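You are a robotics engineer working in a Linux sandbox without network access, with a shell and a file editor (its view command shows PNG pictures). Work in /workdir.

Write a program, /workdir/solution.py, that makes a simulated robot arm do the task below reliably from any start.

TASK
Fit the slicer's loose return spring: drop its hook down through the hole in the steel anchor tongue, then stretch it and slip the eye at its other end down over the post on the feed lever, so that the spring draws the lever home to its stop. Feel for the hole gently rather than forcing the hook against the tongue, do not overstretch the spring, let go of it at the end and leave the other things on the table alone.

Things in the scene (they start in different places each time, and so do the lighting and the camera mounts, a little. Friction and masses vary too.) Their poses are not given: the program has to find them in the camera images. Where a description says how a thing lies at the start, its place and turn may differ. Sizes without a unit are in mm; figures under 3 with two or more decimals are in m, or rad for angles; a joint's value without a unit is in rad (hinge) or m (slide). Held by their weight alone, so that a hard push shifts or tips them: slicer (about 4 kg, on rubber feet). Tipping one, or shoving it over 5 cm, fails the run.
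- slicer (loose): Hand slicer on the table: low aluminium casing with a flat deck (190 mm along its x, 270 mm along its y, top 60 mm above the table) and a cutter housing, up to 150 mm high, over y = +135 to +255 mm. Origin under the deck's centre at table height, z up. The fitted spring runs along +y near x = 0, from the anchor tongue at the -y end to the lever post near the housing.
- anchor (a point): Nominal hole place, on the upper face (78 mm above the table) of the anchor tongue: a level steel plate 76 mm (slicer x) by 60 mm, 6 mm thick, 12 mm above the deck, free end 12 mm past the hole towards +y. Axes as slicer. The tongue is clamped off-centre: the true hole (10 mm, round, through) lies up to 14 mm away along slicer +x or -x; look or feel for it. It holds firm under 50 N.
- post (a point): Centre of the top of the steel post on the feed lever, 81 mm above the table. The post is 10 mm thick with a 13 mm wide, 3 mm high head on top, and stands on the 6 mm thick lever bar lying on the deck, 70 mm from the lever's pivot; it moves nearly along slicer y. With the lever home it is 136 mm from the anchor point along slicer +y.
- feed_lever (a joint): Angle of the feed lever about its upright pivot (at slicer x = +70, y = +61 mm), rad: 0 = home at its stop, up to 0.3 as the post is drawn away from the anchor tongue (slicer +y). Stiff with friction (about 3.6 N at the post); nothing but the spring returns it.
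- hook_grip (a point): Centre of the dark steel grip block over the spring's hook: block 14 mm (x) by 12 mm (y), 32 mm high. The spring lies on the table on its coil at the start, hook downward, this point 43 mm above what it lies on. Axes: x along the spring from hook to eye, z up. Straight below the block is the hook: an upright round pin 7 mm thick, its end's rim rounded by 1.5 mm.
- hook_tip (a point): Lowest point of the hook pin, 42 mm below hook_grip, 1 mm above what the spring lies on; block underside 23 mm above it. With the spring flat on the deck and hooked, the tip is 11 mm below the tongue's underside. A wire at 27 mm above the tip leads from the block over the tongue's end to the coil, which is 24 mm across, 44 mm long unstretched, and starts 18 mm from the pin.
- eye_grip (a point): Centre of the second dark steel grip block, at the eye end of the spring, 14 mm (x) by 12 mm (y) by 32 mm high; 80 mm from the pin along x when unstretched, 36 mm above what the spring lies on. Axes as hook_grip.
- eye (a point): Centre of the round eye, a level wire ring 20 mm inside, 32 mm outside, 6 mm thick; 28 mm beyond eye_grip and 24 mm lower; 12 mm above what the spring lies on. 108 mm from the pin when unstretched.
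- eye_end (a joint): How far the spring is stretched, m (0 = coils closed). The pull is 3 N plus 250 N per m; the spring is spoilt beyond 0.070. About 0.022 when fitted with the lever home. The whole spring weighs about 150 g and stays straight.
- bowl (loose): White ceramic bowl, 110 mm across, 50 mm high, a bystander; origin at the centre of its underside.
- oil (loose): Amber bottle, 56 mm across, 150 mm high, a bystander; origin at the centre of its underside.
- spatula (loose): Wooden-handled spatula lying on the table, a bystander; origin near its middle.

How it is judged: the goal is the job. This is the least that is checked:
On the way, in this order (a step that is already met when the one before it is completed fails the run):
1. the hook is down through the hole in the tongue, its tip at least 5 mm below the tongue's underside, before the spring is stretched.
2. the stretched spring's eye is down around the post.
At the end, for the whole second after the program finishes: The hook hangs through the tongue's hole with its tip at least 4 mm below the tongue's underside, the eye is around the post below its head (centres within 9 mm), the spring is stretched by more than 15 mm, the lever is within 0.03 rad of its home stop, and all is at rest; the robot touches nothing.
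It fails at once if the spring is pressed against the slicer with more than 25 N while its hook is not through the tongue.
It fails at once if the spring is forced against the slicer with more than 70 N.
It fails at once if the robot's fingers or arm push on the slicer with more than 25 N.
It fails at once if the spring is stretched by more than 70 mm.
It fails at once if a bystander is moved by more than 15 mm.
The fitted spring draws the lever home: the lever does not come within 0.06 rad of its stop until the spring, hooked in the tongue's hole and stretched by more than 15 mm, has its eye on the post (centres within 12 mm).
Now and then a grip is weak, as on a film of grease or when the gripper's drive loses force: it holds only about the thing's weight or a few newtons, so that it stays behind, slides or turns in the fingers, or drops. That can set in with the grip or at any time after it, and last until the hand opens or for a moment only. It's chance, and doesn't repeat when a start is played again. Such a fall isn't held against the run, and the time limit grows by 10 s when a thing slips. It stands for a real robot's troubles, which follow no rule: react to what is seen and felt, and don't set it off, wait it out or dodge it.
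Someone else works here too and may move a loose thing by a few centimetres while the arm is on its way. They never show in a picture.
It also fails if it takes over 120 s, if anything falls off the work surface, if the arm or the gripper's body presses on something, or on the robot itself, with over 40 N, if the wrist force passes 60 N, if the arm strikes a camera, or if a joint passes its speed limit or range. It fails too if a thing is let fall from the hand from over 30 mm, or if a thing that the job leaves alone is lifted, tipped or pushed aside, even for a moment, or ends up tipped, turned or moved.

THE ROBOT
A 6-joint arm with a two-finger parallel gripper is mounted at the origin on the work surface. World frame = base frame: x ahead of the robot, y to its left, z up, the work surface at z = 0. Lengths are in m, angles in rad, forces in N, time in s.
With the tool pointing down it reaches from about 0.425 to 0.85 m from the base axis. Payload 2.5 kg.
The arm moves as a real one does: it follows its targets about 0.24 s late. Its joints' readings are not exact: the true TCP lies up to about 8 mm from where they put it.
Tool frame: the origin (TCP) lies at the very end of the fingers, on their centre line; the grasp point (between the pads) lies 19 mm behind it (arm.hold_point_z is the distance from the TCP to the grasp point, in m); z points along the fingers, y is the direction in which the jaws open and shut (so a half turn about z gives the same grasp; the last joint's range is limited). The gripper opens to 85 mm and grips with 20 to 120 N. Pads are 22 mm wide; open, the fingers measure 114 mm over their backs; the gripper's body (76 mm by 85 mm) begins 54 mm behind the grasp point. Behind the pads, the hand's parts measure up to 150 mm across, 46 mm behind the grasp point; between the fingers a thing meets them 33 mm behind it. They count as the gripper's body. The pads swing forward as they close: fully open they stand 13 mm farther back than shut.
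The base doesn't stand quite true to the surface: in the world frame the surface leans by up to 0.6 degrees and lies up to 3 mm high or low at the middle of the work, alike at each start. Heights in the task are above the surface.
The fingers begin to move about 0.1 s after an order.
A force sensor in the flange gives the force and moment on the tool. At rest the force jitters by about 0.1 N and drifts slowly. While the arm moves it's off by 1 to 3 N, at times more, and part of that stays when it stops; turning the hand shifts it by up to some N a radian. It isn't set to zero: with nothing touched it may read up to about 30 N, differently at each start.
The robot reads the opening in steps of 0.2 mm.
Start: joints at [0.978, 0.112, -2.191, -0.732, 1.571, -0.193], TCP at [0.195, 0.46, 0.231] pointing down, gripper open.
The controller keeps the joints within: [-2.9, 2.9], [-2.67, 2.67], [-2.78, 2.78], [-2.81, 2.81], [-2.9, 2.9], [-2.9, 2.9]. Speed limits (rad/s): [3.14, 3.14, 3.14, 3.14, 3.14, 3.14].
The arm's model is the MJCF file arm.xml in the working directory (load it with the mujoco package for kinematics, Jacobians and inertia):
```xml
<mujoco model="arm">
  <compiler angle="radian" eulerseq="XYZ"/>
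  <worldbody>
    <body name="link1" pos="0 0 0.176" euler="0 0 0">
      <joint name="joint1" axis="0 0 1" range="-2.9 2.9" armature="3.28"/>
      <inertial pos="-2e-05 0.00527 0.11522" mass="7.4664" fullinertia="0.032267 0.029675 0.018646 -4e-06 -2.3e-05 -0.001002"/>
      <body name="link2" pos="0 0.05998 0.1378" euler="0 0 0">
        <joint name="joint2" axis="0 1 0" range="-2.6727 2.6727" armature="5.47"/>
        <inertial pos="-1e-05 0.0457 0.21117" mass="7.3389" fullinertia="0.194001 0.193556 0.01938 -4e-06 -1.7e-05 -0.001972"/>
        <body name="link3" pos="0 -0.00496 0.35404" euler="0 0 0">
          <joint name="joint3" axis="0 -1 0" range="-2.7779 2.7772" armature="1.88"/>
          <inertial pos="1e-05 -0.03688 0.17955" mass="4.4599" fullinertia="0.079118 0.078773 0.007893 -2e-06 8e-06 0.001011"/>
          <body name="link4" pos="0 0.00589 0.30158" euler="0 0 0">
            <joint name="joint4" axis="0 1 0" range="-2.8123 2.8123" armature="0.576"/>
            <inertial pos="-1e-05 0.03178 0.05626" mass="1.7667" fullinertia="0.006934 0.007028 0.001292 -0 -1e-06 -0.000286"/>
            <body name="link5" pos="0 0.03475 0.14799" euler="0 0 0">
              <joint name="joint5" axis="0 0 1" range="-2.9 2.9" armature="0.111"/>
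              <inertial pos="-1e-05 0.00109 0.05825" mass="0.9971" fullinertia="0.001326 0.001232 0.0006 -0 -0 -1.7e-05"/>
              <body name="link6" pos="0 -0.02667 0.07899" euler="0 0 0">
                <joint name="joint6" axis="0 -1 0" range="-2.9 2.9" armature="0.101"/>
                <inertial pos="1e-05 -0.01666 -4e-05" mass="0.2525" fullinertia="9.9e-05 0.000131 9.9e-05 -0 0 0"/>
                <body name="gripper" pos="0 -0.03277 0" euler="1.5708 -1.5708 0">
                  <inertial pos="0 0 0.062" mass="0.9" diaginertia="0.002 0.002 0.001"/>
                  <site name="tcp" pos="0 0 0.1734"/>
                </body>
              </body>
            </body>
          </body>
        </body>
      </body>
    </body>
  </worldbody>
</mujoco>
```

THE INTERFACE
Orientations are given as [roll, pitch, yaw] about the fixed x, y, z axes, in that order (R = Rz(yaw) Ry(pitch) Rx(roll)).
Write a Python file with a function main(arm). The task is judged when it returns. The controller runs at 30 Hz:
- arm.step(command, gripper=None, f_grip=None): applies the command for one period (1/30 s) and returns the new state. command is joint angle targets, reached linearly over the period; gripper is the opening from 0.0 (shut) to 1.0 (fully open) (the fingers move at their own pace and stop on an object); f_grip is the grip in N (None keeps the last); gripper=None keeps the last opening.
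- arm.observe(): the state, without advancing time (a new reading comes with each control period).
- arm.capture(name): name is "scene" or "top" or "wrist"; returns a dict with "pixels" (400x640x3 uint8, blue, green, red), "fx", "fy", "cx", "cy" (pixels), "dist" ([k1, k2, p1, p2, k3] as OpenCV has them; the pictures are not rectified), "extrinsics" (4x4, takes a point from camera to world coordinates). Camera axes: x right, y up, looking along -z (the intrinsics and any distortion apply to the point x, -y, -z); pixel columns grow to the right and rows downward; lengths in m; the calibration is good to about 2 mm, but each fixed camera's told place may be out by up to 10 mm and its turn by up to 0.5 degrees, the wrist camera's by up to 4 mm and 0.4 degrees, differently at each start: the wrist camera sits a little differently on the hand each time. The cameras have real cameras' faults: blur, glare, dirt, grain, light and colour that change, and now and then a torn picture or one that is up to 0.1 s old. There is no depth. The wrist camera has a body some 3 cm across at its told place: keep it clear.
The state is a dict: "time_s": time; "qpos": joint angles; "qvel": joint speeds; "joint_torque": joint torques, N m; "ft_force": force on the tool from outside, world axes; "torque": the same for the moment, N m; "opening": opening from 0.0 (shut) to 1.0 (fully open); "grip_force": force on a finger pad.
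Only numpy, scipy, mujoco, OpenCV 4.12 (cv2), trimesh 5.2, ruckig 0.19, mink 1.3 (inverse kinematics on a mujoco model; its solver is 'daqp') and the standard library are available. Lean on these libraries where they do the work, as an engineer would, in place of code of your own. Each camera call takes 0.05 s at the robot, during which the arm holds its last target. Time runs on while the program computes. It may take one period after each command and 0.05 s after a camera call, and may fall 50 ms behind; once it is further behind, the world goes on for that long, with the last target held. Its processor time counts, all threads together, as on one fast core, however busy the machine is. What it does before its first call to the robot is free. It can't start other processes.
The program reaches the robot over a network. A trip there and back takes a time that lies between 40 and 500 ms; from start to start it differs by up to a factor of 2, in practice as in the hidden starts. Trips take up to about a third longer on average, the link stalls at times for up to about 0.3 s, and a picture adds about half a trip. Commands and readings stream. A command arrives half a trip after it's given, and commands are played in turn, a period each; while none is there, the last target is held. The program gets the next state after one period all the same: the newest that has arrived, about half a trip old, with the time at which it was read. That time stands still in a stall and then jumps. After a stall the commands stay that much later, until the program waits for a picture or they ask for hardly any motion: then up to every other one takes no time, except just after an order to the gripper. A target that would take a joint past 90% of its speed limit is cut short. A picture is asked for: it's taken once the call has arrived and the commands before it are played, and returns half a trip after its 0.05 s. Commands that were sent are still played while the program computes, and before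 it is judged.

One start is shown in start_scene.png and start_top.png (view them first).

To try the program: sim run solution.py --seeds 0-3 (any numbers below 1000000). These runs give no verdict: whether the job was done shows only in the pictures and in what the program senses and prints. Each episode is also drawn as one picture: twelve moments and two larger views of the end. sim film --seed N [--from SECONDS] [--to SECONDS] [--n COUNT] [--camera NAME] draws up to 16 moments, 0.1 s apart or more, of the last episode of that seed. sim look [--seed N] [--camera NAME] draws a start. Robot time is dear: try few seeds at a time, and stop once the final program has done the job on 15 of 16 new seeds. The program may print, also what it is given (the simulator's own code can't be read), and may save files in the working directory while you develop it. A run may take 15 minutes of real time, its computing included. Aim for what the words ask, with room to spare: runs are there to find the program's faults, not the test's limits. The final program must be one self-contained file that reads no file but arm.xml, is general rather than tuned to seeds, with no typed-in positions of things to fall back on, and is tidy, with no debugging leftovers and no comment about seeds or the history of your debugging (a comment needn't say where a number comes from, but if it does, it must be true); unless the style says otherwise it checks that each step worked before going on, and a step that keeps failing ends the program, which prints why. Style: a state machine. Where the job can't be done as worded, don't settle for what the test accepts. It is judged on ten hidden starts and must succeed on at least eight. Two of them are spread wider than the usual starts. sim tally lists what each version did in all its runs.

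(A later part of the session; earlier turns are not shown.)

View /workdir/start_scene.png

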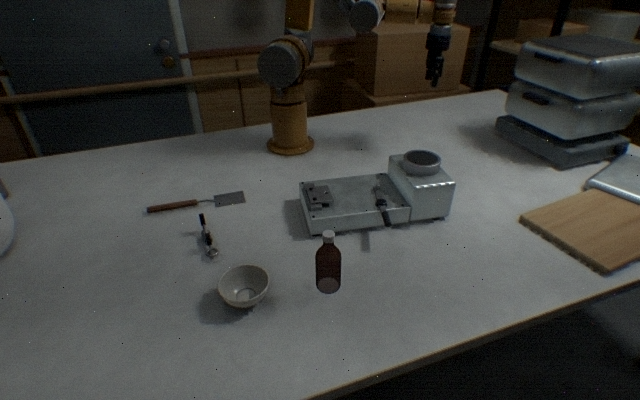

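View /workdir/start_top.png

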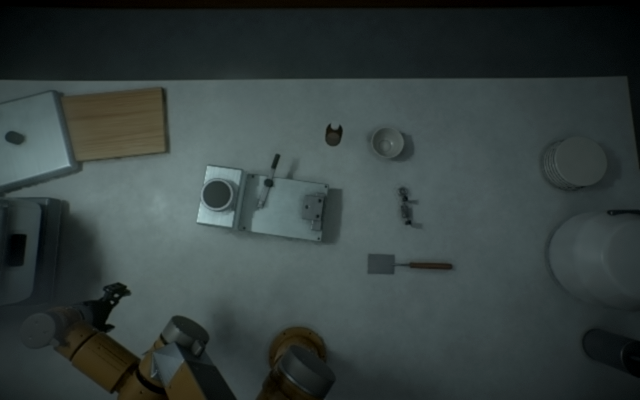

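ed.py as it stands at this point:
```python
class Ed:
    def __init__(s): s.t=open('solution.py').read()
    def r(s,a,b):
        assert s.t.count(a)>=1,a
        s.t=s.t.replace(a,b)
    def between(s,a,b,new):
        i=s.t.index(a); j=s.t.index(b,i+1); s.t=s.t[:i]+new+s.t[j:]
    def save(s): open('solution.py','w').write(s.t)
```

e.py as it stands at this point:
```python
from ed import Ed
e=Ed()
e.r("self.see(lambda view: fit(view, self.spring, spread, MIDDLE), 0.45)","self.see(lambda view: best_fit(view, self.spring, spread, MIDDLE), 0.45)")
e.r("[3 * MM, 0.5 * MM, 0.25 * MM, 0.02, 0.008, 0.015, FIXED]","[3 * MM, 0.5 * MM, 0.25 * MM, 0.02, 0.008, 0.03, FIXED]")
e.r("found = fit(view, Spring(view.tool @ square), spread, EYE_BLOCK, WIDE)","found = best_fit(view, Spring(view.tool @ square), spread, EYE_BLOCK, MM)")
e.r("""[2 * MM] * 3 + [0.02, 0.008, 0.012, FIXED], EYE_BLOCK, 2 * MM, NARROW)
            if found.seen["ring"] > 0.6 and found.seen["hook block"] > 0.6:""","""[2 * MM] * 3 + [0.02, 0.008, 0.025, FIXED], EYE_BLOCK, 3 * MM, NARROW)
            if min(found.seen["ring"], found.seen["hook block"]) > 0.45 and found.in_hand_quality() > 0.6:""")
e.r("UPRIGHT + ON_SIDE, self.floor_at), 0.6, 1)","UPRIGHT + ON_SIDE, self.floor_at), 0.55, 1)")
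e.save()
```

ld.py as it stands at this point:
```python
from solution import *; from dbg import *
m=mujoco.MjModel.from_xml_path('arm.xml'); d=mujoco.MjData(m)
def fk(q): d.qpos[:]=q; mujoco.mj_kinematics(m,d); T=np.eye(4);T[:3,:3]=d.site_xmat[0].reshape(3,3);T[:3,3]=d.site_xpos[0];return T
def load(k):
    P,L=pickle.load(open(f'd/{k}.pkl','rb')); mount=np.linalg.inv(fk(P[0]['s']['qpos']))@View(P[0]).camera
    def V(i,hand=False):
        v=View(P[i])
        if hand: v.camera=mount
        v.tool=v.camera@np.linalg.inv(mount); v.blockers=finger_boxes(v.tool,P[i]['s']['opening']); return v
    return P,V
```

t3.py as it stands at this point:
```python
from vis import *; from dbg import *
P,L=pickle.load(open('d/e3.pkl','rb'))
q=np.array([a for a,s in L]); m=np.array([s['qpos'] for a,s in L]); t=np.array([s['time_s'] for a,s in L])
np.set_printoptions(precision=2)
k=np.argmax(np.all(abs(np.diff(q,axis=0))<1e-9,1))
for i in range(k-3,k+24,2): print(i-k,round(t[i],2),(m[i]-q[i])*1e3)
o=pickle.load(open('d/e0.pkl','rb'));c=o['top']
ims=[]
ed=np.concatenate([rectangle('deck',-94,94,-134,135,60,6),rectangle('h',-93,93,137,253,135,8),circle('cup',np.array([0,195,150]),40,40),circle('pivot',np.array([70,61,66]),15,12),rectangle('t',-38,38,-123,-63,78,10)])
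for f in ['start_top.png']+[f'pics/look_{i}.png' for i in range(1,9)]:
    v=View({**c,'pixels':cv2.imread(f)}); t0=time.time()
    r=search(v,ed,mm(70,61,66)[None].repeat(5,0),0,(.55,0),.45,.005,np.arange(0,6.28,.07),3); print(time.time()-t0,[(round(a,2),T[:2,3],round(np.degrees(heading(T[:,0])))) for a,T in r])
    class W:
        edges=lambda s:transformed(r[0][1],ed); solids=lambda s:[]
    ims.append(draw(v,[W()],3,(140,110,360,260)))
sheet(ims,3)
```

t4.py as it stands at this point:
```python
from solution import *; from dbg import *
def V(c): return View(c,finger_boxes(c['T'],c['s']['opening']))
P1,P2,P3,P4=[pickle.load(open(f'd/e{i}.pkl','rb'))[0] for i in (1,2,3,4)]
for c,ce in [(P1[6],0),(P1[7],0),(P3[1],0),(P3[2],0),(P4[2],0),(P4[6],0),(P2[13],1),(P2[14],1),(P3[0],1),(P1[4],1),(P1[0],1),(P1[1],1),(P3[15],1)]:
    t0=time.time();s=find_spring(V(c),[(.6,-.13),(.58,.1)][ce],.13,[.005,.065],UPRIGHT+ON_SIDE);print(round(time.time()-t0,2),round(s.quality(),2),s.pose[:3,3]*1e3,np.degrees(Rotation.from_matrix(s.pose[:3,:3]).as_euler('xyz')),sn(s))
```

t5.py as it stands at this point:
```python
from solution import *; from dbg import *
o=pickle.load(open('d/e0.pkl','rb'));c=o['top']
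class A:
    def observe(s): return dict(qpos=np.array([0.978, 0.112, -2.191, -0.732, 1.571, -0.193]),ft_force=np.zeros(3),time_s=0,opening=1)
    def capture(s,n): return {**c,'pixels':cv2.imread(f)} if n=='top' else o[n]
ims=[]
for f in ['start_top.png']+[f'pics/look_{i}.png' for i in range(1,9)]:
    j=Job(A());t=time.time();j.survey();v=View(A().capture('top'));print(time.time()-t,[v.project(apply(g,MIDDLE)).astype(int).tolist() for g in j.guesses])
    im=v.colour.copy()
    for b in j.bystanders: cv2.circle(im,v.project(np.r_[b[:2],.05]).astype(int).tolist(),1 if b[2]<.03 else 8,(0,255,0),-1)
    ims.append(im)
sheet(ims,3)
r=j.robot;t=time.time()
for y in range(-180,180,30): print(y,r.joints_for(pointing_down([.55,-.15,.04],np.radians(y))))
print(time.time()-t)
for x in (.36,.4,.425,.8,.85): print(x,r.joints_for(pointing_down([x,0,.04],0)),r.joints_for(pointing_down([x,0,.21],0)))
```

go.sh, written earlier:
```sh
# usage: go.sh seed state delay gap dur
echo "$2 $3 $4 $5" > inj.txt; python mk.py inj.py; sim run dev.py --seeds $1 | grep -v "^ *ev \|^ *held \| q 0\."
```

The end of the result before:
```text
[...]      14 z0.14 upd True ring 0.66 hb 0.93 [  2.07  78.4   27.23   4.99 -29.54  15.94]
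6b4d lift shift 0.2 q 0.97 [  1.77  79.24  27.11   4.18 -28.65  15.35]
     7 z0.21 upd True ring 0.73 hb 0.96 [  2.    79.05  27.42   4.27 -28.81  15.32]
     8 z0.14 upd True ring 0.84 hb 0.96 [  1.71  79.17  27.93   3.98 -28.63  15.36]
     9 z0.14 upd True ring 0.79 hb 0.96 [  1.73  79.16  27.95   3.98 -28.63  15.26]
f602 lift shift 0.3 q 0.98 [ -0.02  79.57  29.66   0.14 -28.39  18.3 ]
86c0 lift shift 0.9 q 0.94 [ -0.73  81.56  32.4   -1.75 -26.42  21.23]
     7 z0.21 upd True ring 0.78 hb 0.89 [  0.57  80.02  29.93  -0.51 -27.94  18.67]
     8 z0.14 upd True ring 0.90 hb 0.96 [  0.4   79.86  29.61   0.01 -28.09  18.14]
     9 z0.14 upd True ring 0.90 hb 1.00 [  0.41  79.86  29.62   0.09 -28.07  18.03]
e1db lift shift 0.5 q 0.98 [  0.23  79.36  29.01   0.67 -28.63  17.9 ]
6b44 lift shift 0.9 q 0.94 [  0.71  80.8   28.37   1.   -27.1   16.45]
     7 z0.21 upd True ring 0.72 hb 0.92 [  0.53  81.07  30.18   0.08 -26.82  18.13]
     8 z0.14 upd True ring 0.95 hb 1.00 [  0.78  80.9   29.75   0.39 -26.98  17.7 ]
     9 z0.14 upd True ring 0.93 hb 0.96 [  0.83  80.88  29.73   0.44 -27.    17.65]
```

```bash
cd /workdir && cat > e.py <<'E'
from ed import Ed
e=Ed()
e.r("""            shift = np.linalg.norm((apply(held, EYE_BLOCK) - apply(square, EYE_BLOCK))[::2])
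            if found.in_hand_quality() > 0.55 and shift < 3.5 * MM and""","""            sag = (apply(held, EYE_BLOCK) - apply(square, EYE_BLOCK))[2]
            if found.in_hand_quality() > 0.55 and abs(sag) < 3.5 * MM and""")
e.r("""            seen = fit(view, self.slicer, [1.5 * MM, 1.5 * MM, 0.5 * MM, 0.003, 0.003, 0.005, FIXED, 0.01], POST_HOME, NARROW)
""","""            spread = [1.5 * MM, 1.5 * MM, 0.5 * MM, 0.003, 0.003, 0.005, FIXED, 0.01]
            seen = fit(view, self.slicer, spread, POST_HOME, NARROW)
""")
e.save()
E
python e.py; sim run solution.py --seeds 108; sim run solution.py --seeds 111
```

```text
seed 108: ran (45.43 s, 2.14 s of it while the program computed)
  peaks (forces smoothed over 0.04 s; joint_speed as a share of its limit): {'wrist_N': 11.69, 'joint_speed': 0.47}; upsets: ['spring was moved 27 mm at 6.0 s']
  printed:
      0.0 s  survey
      0.0 s  inspect
      4.4 s    tongue -7.0 mm off centre, lever at 0.11 rad
      4.4 s  seek
      7.0 s  approach
     14.8 s  lift
     16.7 s  carry
     20.2 s  aim
     23.4 s  hook
     29.6 s  stretch
     33.9 s    the spring pulls with 11.9 N
     33.9 s  seat
     38.6 s  ease
     40.6 s  withdraw
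     42.1 s  verify
     43.8 s    lever -0.002 rad, stretch 22 mm, eye 5 mm off the post's centre, tip 10 mm below the tongue (match 0.63)
     43.8 s  done: the spring is fitted and the lever is home
seed 108 drawn, picture: /workdir/pics/film_41_108.png
1 run
seed 111: ran (47.71 s, 2.03 s of it while the program computed)
  peaks (forces smoothed over 0.04 s; joint_speed as a share of its limit): {'wrist_N': 12.18, 'joint_speed': 0.41}
  printed:
      0.0 s  survey
      0.0 s  inspect
      4.7 s    tongue +7.5 mm off centre, lever at 0.11 rad
      4.7 s  seek
      7.8 s  approach
     15.9 s  lift
     17.8 s  carry
     21.9 s  aim
     25.1 s  hook
     31.6 s  stretch
     36.1 s    the spring pulls with 11.7 N
     36.1 s  seat
     40.8 s  ease
     42.9 s  withdraw
     44.3 s  verify
     46.1 s    lever -0.008 rad, stretch 22 mm, eye 4 mm off the post's centre, tip 10 mm below the tongue (match 0.78)
     46.1 s  done: the spring is fitted and the lever is home
seed 111 drawn, picture: /workdir/pics/film_42_111.png
1 run
```

```bash
cd /workdir && bash go.sh 14 lift 0.0 15.5 30; bash go.sh 15 stretch 3.5 16 0.6
```

```text
seed 14: ran (61.48 s, 2.73 s of it while the program computed)
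  peaks (forces smoothed over 0.04 s; joint_speed as a share of its limit): {'wrist_N': 12.94, 'joint_speed': 0.69}
  printed:
      0.0 s  survey
      0.0 s  inspect
      5.1 s    tongue +4.3 mm off centre, lever at 0.17 rad
      5.1 s  seek
      8.3 s  approach
     16.0 s  lift
    INJECT 16.0417
     18.7 s    the spring has not come along with the hand
     21.7 s  let_go
     23.2 s  approach
     29.7 s  lift
     31.6 s  carry
     35.5 s  aim
     38.7 s  hook
     45.1 s  stretch
     49.6 s    the spring pulls with 12.1 N
     49.6 s  seat
     54.3 s  ease
     56.6 s  withdraw
     58.0 s  verify
     59.8 s    lever -0.013 rad, stretch 23 mm, eye 3 mm off the post's centre, tip 11 mm below the tongue (match 0.73)
     59.8 s  done: the spring is fitted and the lever is home
    saved dd5e
seed 14 drawn, picture: /workdir/pics/film_43_14.png
1 run
seed 15: ran (67.5 s, 3.04 s of it while the program computed)
  peaks (forces smoothed over 0.04 s; joint_speed as a share of its limit): {'wrist_N': 11.92, 'joint_speed': 0.7}
  printed:
      0.0 s  survey
      0.0 s  inspect
      4.5 s    tongue +2.3 mm off centre, lever at 0.11 rad
      4.5 s  seek
      7.7 s  approach
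     17.6 s  lift
     19.5 s  set_down
     25.3 s  let_go
     26.9 s  approach
     35.2 s  lift
     37.2 s  carry
     41.4 s  aim
     44.8 s  hook
     51.3 s  stretch
    INJECT 54.925
     55.8 s    the spring pulls with 11.2 N
     55.8 s  seat
     60.5 s  ease
     62.6 s  withdraw
     64.0 s  verify
     65.8 s    lever -0.012 rad, stretch 24 mm, eye 2 mm off the post's centre, tip 10 mm below the tongue (match 0.70)
     65.8 s  done: the spring is fitted and the lever is home
    saved c261
seed 15 drawn, picture: /workdir/pics/film_44_15.png
1 run
```

```bash
cd /workdir && cp solution.py d/v3.py; sim run solution.py --seeds 200-207 | grep -v "s  \(survey\|inspect\|seek\|lift\|carry\|aim\|hook\|stretch\|seat\|ease\|withdraw\|verify\)$"
```

```text
seed 200: ran (64.5 s, 2.92 s of it while the program computed)
  peaks (forces smoothed over 0.04 s; joint_speed as a share of its limit): {'wrist_N': 12.73, 'joint_speed': 0.7}
  printed:
      4.4 s    tongue +2.0 mm off centre, lever at 0.17 rad
      7.6 s  approach
     18.6 s  set_down
     24.8 s  let_go
     26.1 s  approach
     52.8 s    the spring pulls with 12.1 N
     62.8 s    lever -0.009 rad, stretch 24 mm, eye 2 mm off the post's centre, tip 10 mm below the tongue (match 0.75)
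     62.8 s  done: the spring is fitted and the lever is home
seed 201: ran (43.99 s, 2.12 s of it while the program computed)
  peaks (forces smoothed over 0.04 s; joint_speed as a share of its limit): {'wrist_N': 13.15, 'joint_speed': 0.51}
  printed:
      4.0 s    tongue +5.1 mm off centre, lever at 0.16 rad
      6.6 s  approach
     32.7 s    the spring pulls with 12.5 N
     42.4 s    lever -0.010 rad, stretch 21 mm, eye 5 mm off the post's centre, tip 10 mm below the tongue (match 0.82)
     42.4 s  done: the spring is fitted and the lever is home
seed 202: ran (48.71 s, 2.05 s of it while the program computed)
  peaks (forces smoothed over 0.04 s; joint_speed as a share of its limit): {'wrist_N': 13.06, 'joint_speed': 0.29}
  printed:
      4.6 s    tongue -5.5 mm off centre, lever at 0.10 rad
      7.9 s  approach
     36.4 s    the spring pulls with 12.3 N
     47.0 s    lever 0.007 rad, stretch 22 mm, eye 6 mm off the post's centre, tip 10 mm below the tongue (match 0.72)
     47.0 s  done: the spring is fitted and the lever is home
seed 203: ran (69.61 s, 2.56 s of it while the program computed)
  peaks (forces smoothed over 0.04 s; joint_speed as a share of its limit): {'wrist_N': 13.57, 'joint_speed': 0.7}; upsets: ['spring was moved 23 mm at 10.6 s']
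  printed:
      4.5 s    tongue -5.3 mm off centre, lever at 0.21 rad
      7.6 s  approach
     11.7 s    the spring is not where it was
     11.7 s  approach
     20.4 s  set_down
     29.1 s  let_go
     30.5 s  approach
     57.7 s    the spring pulls with 12.7 N
     68.0 s    lever -0.012 rad, stretch 22 mm, eye 4 mm off the post's centre, tip 11 mm below the tongue (match 0.76)
     68.0 s  done: the spring is fitted and the lever is home
seed 204: ran (45.42 s, 1.91 s of it while the program computed)
  peaks (forces smoothed over 0.04 s; joint_speed as a share of its limit): {'wrist_N': 12.23, 'joint_speed': 0.7}
  printed:
      4.0 s    tongue -13.4 mm off centre, lever at 0.13 rad
      7.2 s  approach
     34.1 s    the spring pulls with 12.0 N
     43.8 s    lever 0.004 rad, stretch 22 mm, eye 5 mm off the post's centre, tip 10 mm below the tongue (match 0.65)
     43.8 s  done: the spring is fitted and the lever is home
seed 205: ran (46.54 s, 1.94 s of it while the program computed)
  peaks (forces smoothed over 0.04 s; joint_speed as a share of its limit): {'wrist_N': 12.45, 'joint_speed': 0.67}; upsets: ['spring was moved 21 mm at 6.7 s']
  printed:
      4.9 s    tongue -2.0 mm off centre, lever at 0.13 rad
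      7.7 s  approach
     35.0 s    the spring pulls with 11.6 N
     44.9 s    lever 0.004 rad, stretch 21 mm, eye 6 mm off the post's centre, tip 10 mm below the tongue (match 0.67)
     44.9 s  done: the spring is fitted and the lever is home
seed 206: ran (46.97 s, 2.48 s of it while the program computed)
  peaks (forces smoothed over 0.04 s; joint_speed as a share of its limit): {'wrist_N': 11.88, 'joint_speed': 0.69}; upsets: ['spring was moved 22 mm at 9.1 s']
  printed:
      4.3 s    tongue +10.8 mm off centre, lever at 0.11 rad
      7.3 s  approach
     10.2 s    the spring is not where it was
     10.2 s  approach
     35.9 s    the spring pulls with 11.4 N
     45.4 s    lever -0.007 rad, stretch 22 mm, eye 4 mm off the post's centre, tip 11 mm below the tongue (match 0.80)
     45.4 s  done: the spring is fitted and the lever is home
seed 207: ran (44.47 s, 1.89 s of it while the program computed)
  peaks (forces smoothed over 0.04 s; joint_speed as a share of its limit): {'wrist_N': 13.29, 'joint_speed': 0.69}; upsets: ['spring was moved 16 mm at 5.7 s']
  printed:
      4.3 s    tongue +9.1 mm off centre, lever at 0.18 rad
      7.3 s  approach
     33.1 s    the spring pulls with 12.4 N
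     42.9 s    lever 0.002 rad, stretch 23 mm, eye 4 mm off the post's centre, tip 11 mm below the tongue (match 0.70)
     42.9 s  done: the spring is fitted and the lever is home
seed 200 drawn, picture: /workdir/pics/film_52_200.png
seed 201 drawn, picture: /workdir/pics/film_52_201.png
seed 202 drawn, picture: /workdir/pics/film_52_202.png
seed 203 drawn, picture: /workdir/pics/film_52_203.png
seed 204 drawn, picture: /workdir/pics/film_52_204.png
seed 205 drawn, picture: /workdir/pics/film_52_205.png
seed 206 drawn, picture: /workdir/pics/film_52_206.png
seed 207 drawn, picture: /workdir/pics/film_52_207.png
8 run
```

```bash
cd /workdir && sim run solution.py --seeds 208-215 | grep -v "s  \(survey\|inspect\|seek\|lift\|carry\|aim\|hook\|stretch\|seat\|ease\|withdraw\|verify\)$"
```

```text
seed 208: stopped at 120.01 s: out of time (120.01 s, 41.92 s of it while the program computed)
  peaks (forces smoothed over 0.04 s; joint_speed as a share of its limit): {'wrist_N': 1.02, 'joint_speed': 0.68}
  printed:
      4.4 s    tongue +11.9 mm off centre, lever at 0.20 rad
      8.6 s    no good match in the picture (0.26)
     13.6 s    no good match in the picture (0.29)
     18.0 s    no good match in the picture (0.07)
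     18.0 s  stand_back
     23.4 s    no good match in the picture (0.11)
     28.8 s    no good match in the picture (0.39)
     34.5 s    no good match in the picture (0.26)
     38.5 s    no good match in the picture (0.25)
     38.5 s  stand_back
     48.3 s    no good match in the picture (0.12)
     53.5 s    no good match in the picture (0.41)
     59.3 s    no good match in the picture (0.29)
     63.4 s    no good match in the picture (0.26)
     63.4 s  stand_back
     72.5 s    no good match in the picture (0.11)
     77.7 s    no good match in the picture (0.37)
     83.2 s    no good match in the picture (0.29)
     87.0 s    no good match in the picture (0.28)
     87.0 s  stand_back
     96.3 s    no good match in the picture (0.06)
    101.4 s    no good match in the picture (0.36)
    107.2 s    no good match in the picture (0.37)
    111.2 s    no good match in the picture (0.32)
    111.2 s  stand_back
seed 209: ran (46.2 s, 1.98 s of it while the program computed)
  peaks (forces smoothed over 0.04 s; joint_speed as a share of its limit): {'wrist_N': 13.63, 'joint_speed': 0.69}
  printed:
      4.6 s    tongue -9.8 mm off centre, lever at 0.21 rad
      7.3 s  approach
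     34.4 s    the spring pulls with 13.0 N
     44.6 s    lever 0.002 rad, stretch 22 mm, eye 5 mm off the post's centre, tip 10 mm below the tongue (match 0.64)
     44.6 s  done: the spring is fitted and the lever is home
seed 210: ran (63.48 s, 2.59 s of it while the program computed)
  peaks (forces smoothed over 0.04 s; joint_speed as a share of its limit): {'wrist_N': 12.7, 'joint_speed': 0.7}; upsets: ['spring was moved 23 mm at 9.7 s']
  printed:
      4.1 s    tongue -13.1 mm off centre, lever at 0.16 rad
      7.1 s  approach
     11.0 s    the spring is not where it was
     11.0 s  approach
     19.1 s  set_down
     24.8 s  let_go
     26.1 s  approach
     52.3 s    the spring pulls with 12.4 N
     61.9 s    lever -0.016 rad, stretch 22 mm, eye 4 mm off the post's centre, tip 10 mm below the tongue (match 0.68)
     61.9 s  done: the spring is fitted and the lever is home
seed 211: ran (51.33 s, 2.58 s of it while the program computed)
  peaks (forces smoothed over 0.04 s; joint_speed as a share of its limit): {'wrist_N': 14.4, 'joint_speed': 0.68}; upsets: ['spring was moved 22 mm at 9.3 s']
  printed:
      4.3 s    tongue -4.9 mm off centre, lever at 0.24 rad
      7.5 s  approach
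     10.6 s    the spring is not where it was
     10.6 s  approach
     39.0 s    the spring pulls with 13.1 N
     49.6 s    lever -0.010 rad, stretch 21 mm, eye 5 mm off the post's centre, tip 11 mm below the tongue (match 0.83)
     49.6 s  done: the spring is fitted and the lever is home
seed 212: ran (46.67 s, 1.99 s of it while the program computed)
  peaks (forces smoothed over 0.04 s; joint_speed as a share of its limit): {'wrist_N': 12.55, 'joint_speed': 0.24}
  printed:
      4.9 s    tongue -9.2 mm off centre, lever at 0.12 rad
      7.8 s  approach
     34.9 s    the spring pulls with 11.5 N
     45.0 s    lever 0.003 rad, stretch 22 mm, eye 5 mm off the post's centre, tip 11 mm below the tongue (match 0.64)
     45.0 s  done: the spring is fitted and the lever is home
seed 213: ran (48.13 s, 1.97 s of it while the program computed)
  peaks (forces smoothed over 0.04 s; joint_speed as a share of its limit): {'wrist_N': 13.66, 'joint_speed': 0.68}
  printed:
      4.2 s    tongue -2.7 mm off centre, lever at 0.22 rad
      7.5 s  approach
     36.1 s    the spring pulls with 13.2 N
     46.5 s    lever -0.002 rad, stretch 21 mm, eye 6 mm off the post's centre, tip 11 mm below the tongue (match 0.63)
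     46.5 s  done: the spring is fitted and the lever is home
seed 214: ran (48.16 s, 1.99 s of it while the program computed)
  peaks (forces smoothed over 0.04 s; joint_speed as a share of its limit): {'wrist_N': 13.71, 'joint_speed': 0.31}; upsets: ['spring was moved 24 mm at 6.9 s']
  printed:
      4.8 s    tongue -0.9 mm off centre, lever at 0.20 rad
      7.8 s  approach
     36.0 s    the spring pulls with 12.8 N
     46.5 s    lever -0.011 rad, stretch 21 mm, eye 4 mm off the post's centre, tip 11 mm below the tongue (match 0.68)
     46.5 s  done: the spring is fitted and the lever is home
seed 215: ran (46.27 s, 2.27 s of it while the program computed)
  peaks (forces smoothed over 0.04 s; joint_speed as a share of its limit): {'wrist_N': 12.16, 'joint_speed': 0.3}; upsets: ['spring was moved 25 mm at 6.3 s']
  printed:
      4.3 s    tongue +0.9 mm off centre, lever at 0.11 rad
      7.3 s  approach
     34.9 s    the spring pulls with 11.5 N
     44.7 s    lever -0.001 rad, stretch 21 mm, eye 5 mm off the post's centre, tip 10 mm below the tongue (match 0.63)
     44.7 s  done: the spring is fitted and the lever is home
seed 208 drawn, picture: /workdir/pics/film_60_208.png
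seed 209 drawn, picture: /workdir/pics/film_60_209.png
seed 210 drawn, picture: /workdir/pics/film_60_210.png
seed 211 drawn, picture: /workdir/pics/film_60_211.png
seed 212 drawn, picture: /workdir/pics/film_60_212.png
seed 213 drawn, picture: /workdir/pics/film_60_213.png
seed 214 drawn, picture: /workdir/pics/film_60_214.png
seed 215 drawn, picture: /workdir/pics/film_60_215.png
8 run
```

```bash
cd /workdir && sim look --seed 208 --camera top; sim look --seed 208 --camera scene; python - <<'E'
import cv2,glob,numpy as np
T=[]
for s in range(200,216):
    im=cv2.imread(sorted(glob.glob(f'pics/film_*_{s}.png'))[-1])[735:975,100:600].copy(); cv2.putText(im,str(s),(5,25),0,.8,(0,0,255),2); T.append(im)
cv2.imwrite('ends.png',np.vstack([np.hstack(T[i:i+4]) for i in range(0,16,4)]))
E
ls -t pics | head -4
```

View /workdir/pics/film_60_208.png

View /workdir/ends.png

```text
picture: /workdir/pics/look_11.png
picture: /workdir/pics/look_12.png
look_12.png
look_11.png
film_60_215.png
film_60_214.png
```

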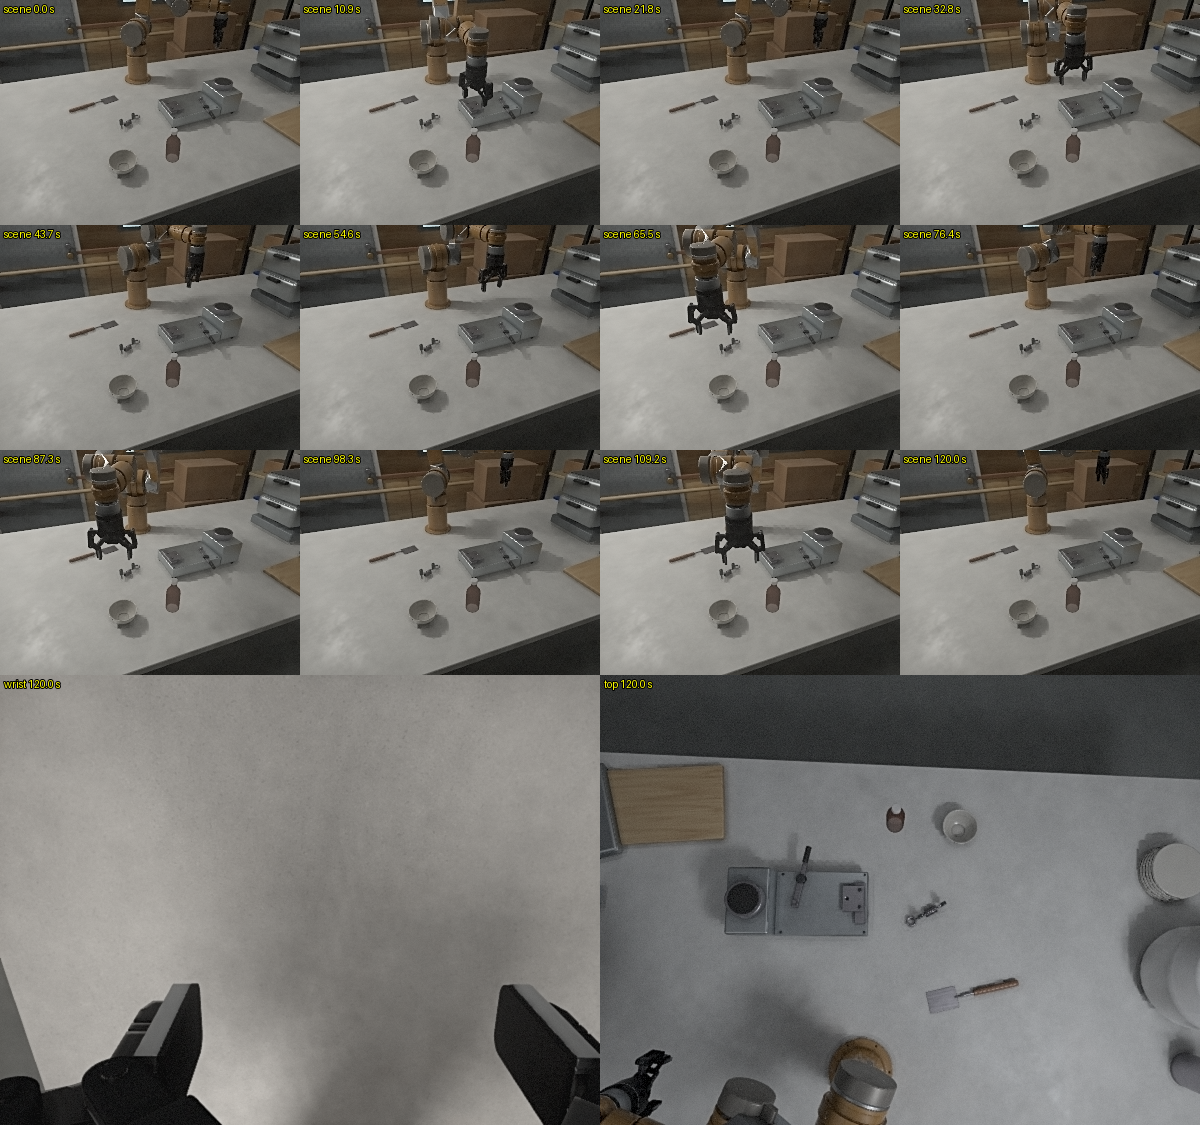

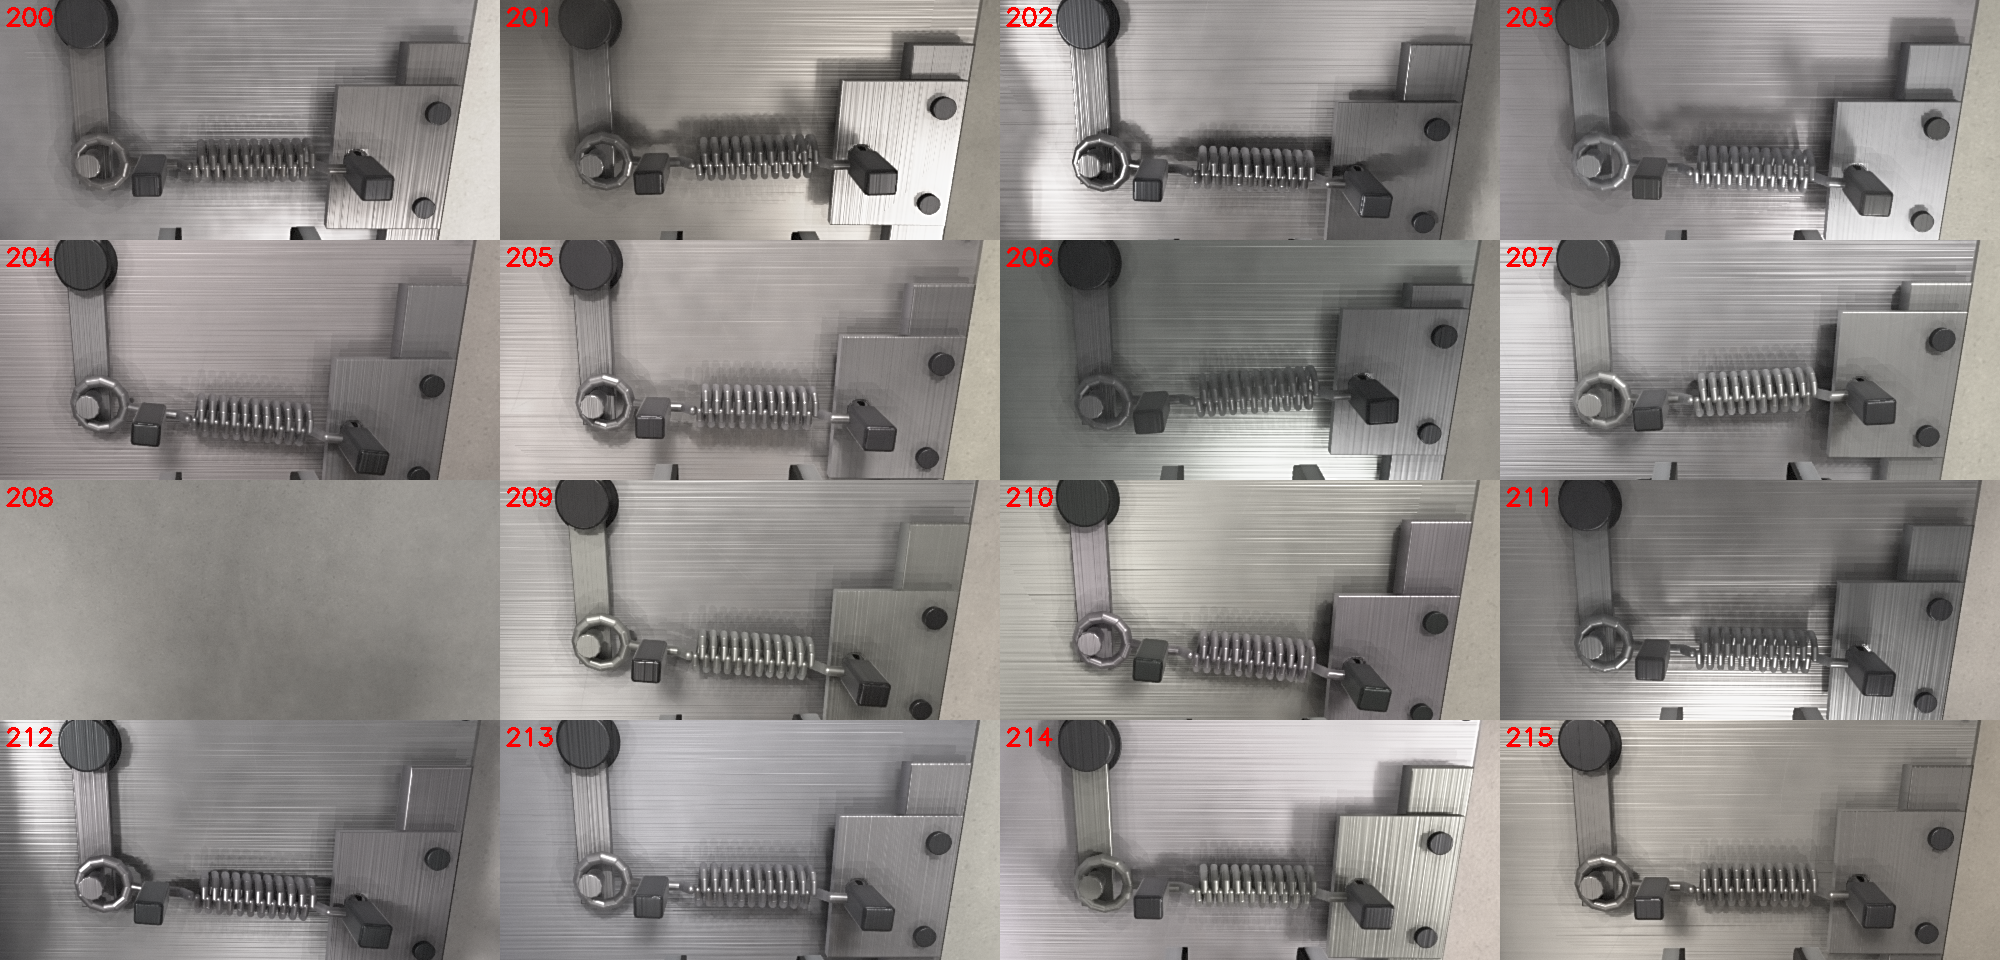

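```bash
cd /workdir && cat > t3.py <<'E'
from ld import *
P,V=load('dd5e'); shot=dict(next(p for p in P if p['name']=='top'))
im=cv2.imread('pics/look_11.png'); print(im.shape)
shot['pixels']=cv2.resize(im,(640,400),interpolation=cv2.INTER_AREA)
v=View(shot); sc,pose=slicer_guess(v); m=coloured(v); v.blockers+=slicer_boxes(pose)
bad=ndimage.binary_dilation(ndimage.binary_opening(m),iterations=4)
o=shot['pixels'].copy(); o[bad]=o[bad]//2+np.uint8([0,0,120])
for mask in (1,0):
    v.usable[4:-4,4:-4]=True
    if mask: v.usable&=~bad
    for g in spring_guesses(v,UPRIGHT):
        p=apply(g,MIDDLE); print(mask,p,np.linalg.norm(p[:2])); cv2.circle(o,tuple(v.project(p).astype(int).tolist()),8+8*mask,(0,255,255*mask),1)
cv2.imwrite('m.png',cv2.resize(o,None,fx=2,fy=2))
E
python t3.py
```

View /workdir/m.png

```text
(400, 640, 3)
1 [ 0.76 -0.21  0.01] 0.7908895308448582
1 [0.19 0.6  0.01] 0.627482669083378
1 [0.07 0.39 0.01] 0.39529893751438294
0 [ 0.46 -0.16  0.01] 0.49094933547159425
0 [0.2  0.6  0.01] 0.6296209176957196
0 [-0.06  0.51  0.01] 0.5114572318385967
```

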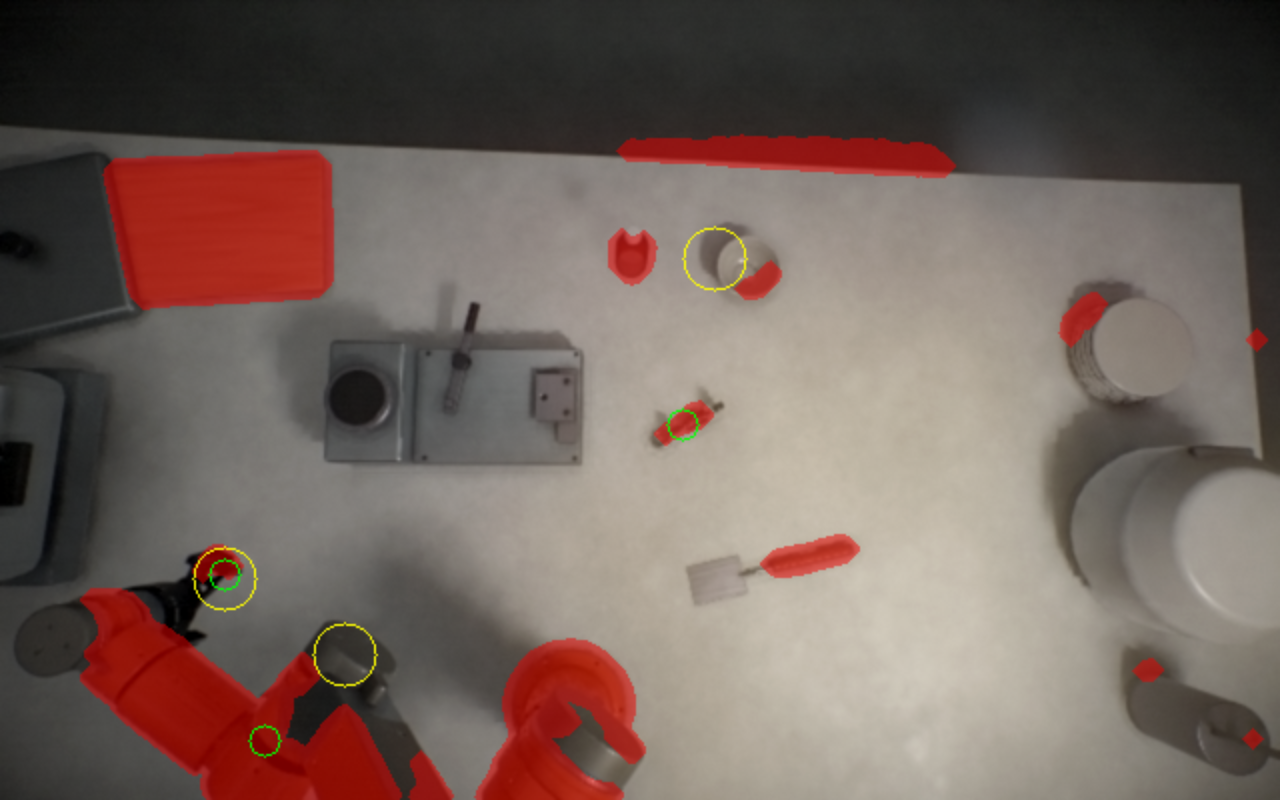

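```bash
cd /workdir && mkdir -p tops && for s in $(seq 300 359); do f=$(sim look --seed $s --camera top | sed 's/picture: //'); cp $f tops/$s.png || break; done; ls tops | wc -l
cat > t4.py <<'E'
from ld import *
import glob
from multiprocessing import Pool
P,V=load('dd5e'); base=dict(next(p for p in P if p['name']=='top'))
def job(f):
    shot=dict(base,pixels=cv2.imread(f))
    v=View(shot); sc,pose=slicer_guess(v); m=coloured(v); v.blockers+=slicer_boxes(pose)
    bad=ndimage.binary_dilation(ndimage.binary_opening(m),iterations=4)
    v.usable&=~bad
    G=spring_guesses(v,UPRIGHT); T=[]
    for g in (G+[np.eye(4)]*3)[:3]:
        T.append(cv2.resize(cv2.getRectSubPix(shot['pixels'],(60,60),tuple(v.project(apply(g,MIDDLE)).tolist())),(90,90)))
    t=np.hstack(T+[np.zeros((90,10,3),np.uint8)]); cv2.putText(t,f[5:8],(2,12),0,.45,(0,0,255),1); return t
T=Pool(4).map(job,sorted(glob.glob('tops/*.png')))
cv2.imwrite('m.png',np.vstack([np.hstack(T[i:i+6]) for i in range(0,len(T)-5,6)]))
E
OMP_NUM_THREADS=1 python t4.py
```

View /workdir/m.png

```text
60
```

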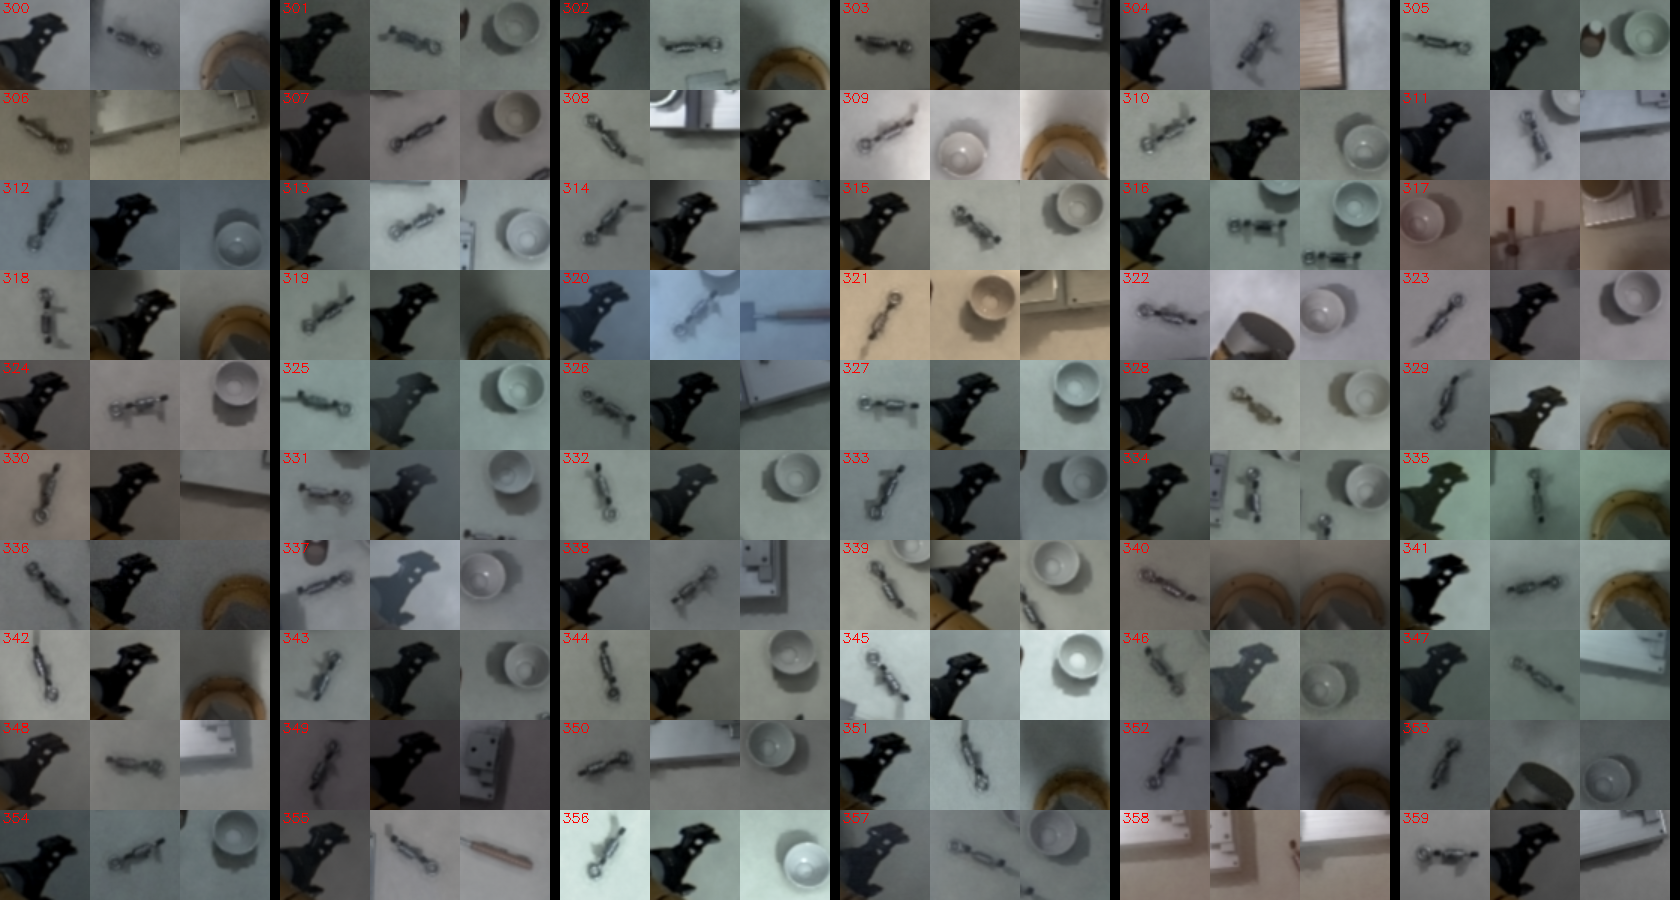

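```bash
cd /workdir && cat > t5.py <<'E'
from ld import *
P,V=load('dd5e'); base=dict(next(p for p in P if p['name']=='top')); T=[]
for s in (317,358):
    shot=dict(base,pixels=cv2.imread(f'tops/{s}.png')); v=View(shot); sc,pose=slicer_guess(v); v.blockers+=slicer_boxes(pose)
    bad=ndimage.binary_dilation(ndimage.binary_opening(coloured(v)),iterations=4)
    o=shot['pixels'].copy(); o[bad]=o[bad]//2+np.uint8([120,0,0])
    for g in spring_guesses(v,UPRIGHT): cv2.circle(o,tuple(v.project(apply(g,MIDDLE)).astype(int).tolist()),22,(0,255,0),1)
    T.append(np.hstack([shot['pixels'],o]))
cv2.imwrite('m.png',np.vstack(T))
E
python t5.py; cmp solution.py d/v3.py && echo same; grep -n -i "seed\|debug\|open(\|print" solution.py; sim tally | tail -4
```

View /workdir/m.png

```text
same
641:    def solve(self, pose, seed):
642:        self.kinematics.update(np.clip(seed, -self.joint_limit, self.joint_limit))
725:            seed = q0 + u * (q1 - q0)
726:            pose = self.forward(seed)
728:            q = self.solve(pose, seed)
729:            return seed if q is None else q
840:        print(f"{self.robot.state['time_s']:5.1f} s  {text}")
version 12, solution.py: 16 runs, on seeds 100-115; peak wrist force 14 N, highest fall 3 mm, largest shift of a thing to be left alone 0 mm
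version 13, dev.py: 2 runs, on seeds 108,111; peak wrist force 12 N, highest fall 4 mm, largest shift of a thing to be left alone 0 mm
version 14, solution.py as it stands: 18 runs, on seeds 108,111,200-215; peak wrist force 14 N, highest fall 0 mm, largest shift of a thing to be left alone 0 mm
version 15, dev.py: 2 runs, on seeds 14-15; peak wrist force 13 N, highest fall 0 mm, largest shift of a thing to be left alone 0 mm
```

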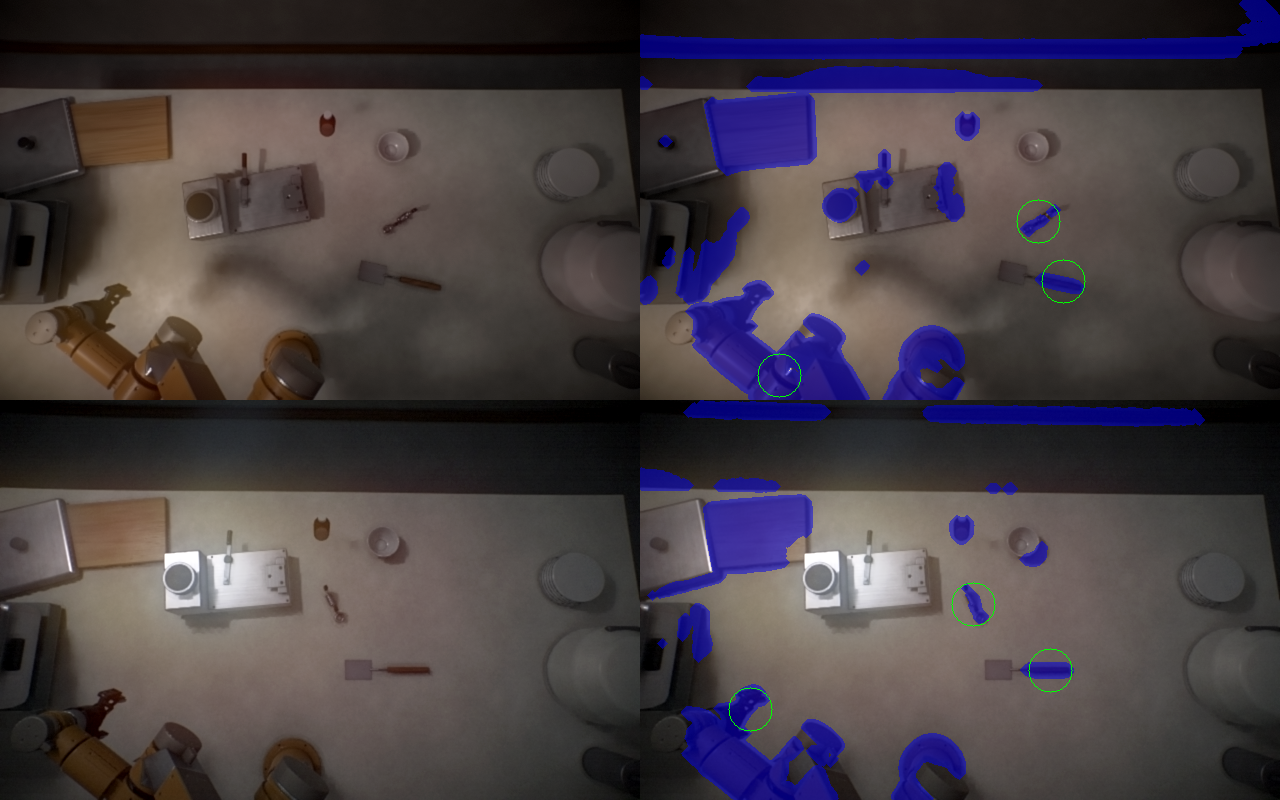

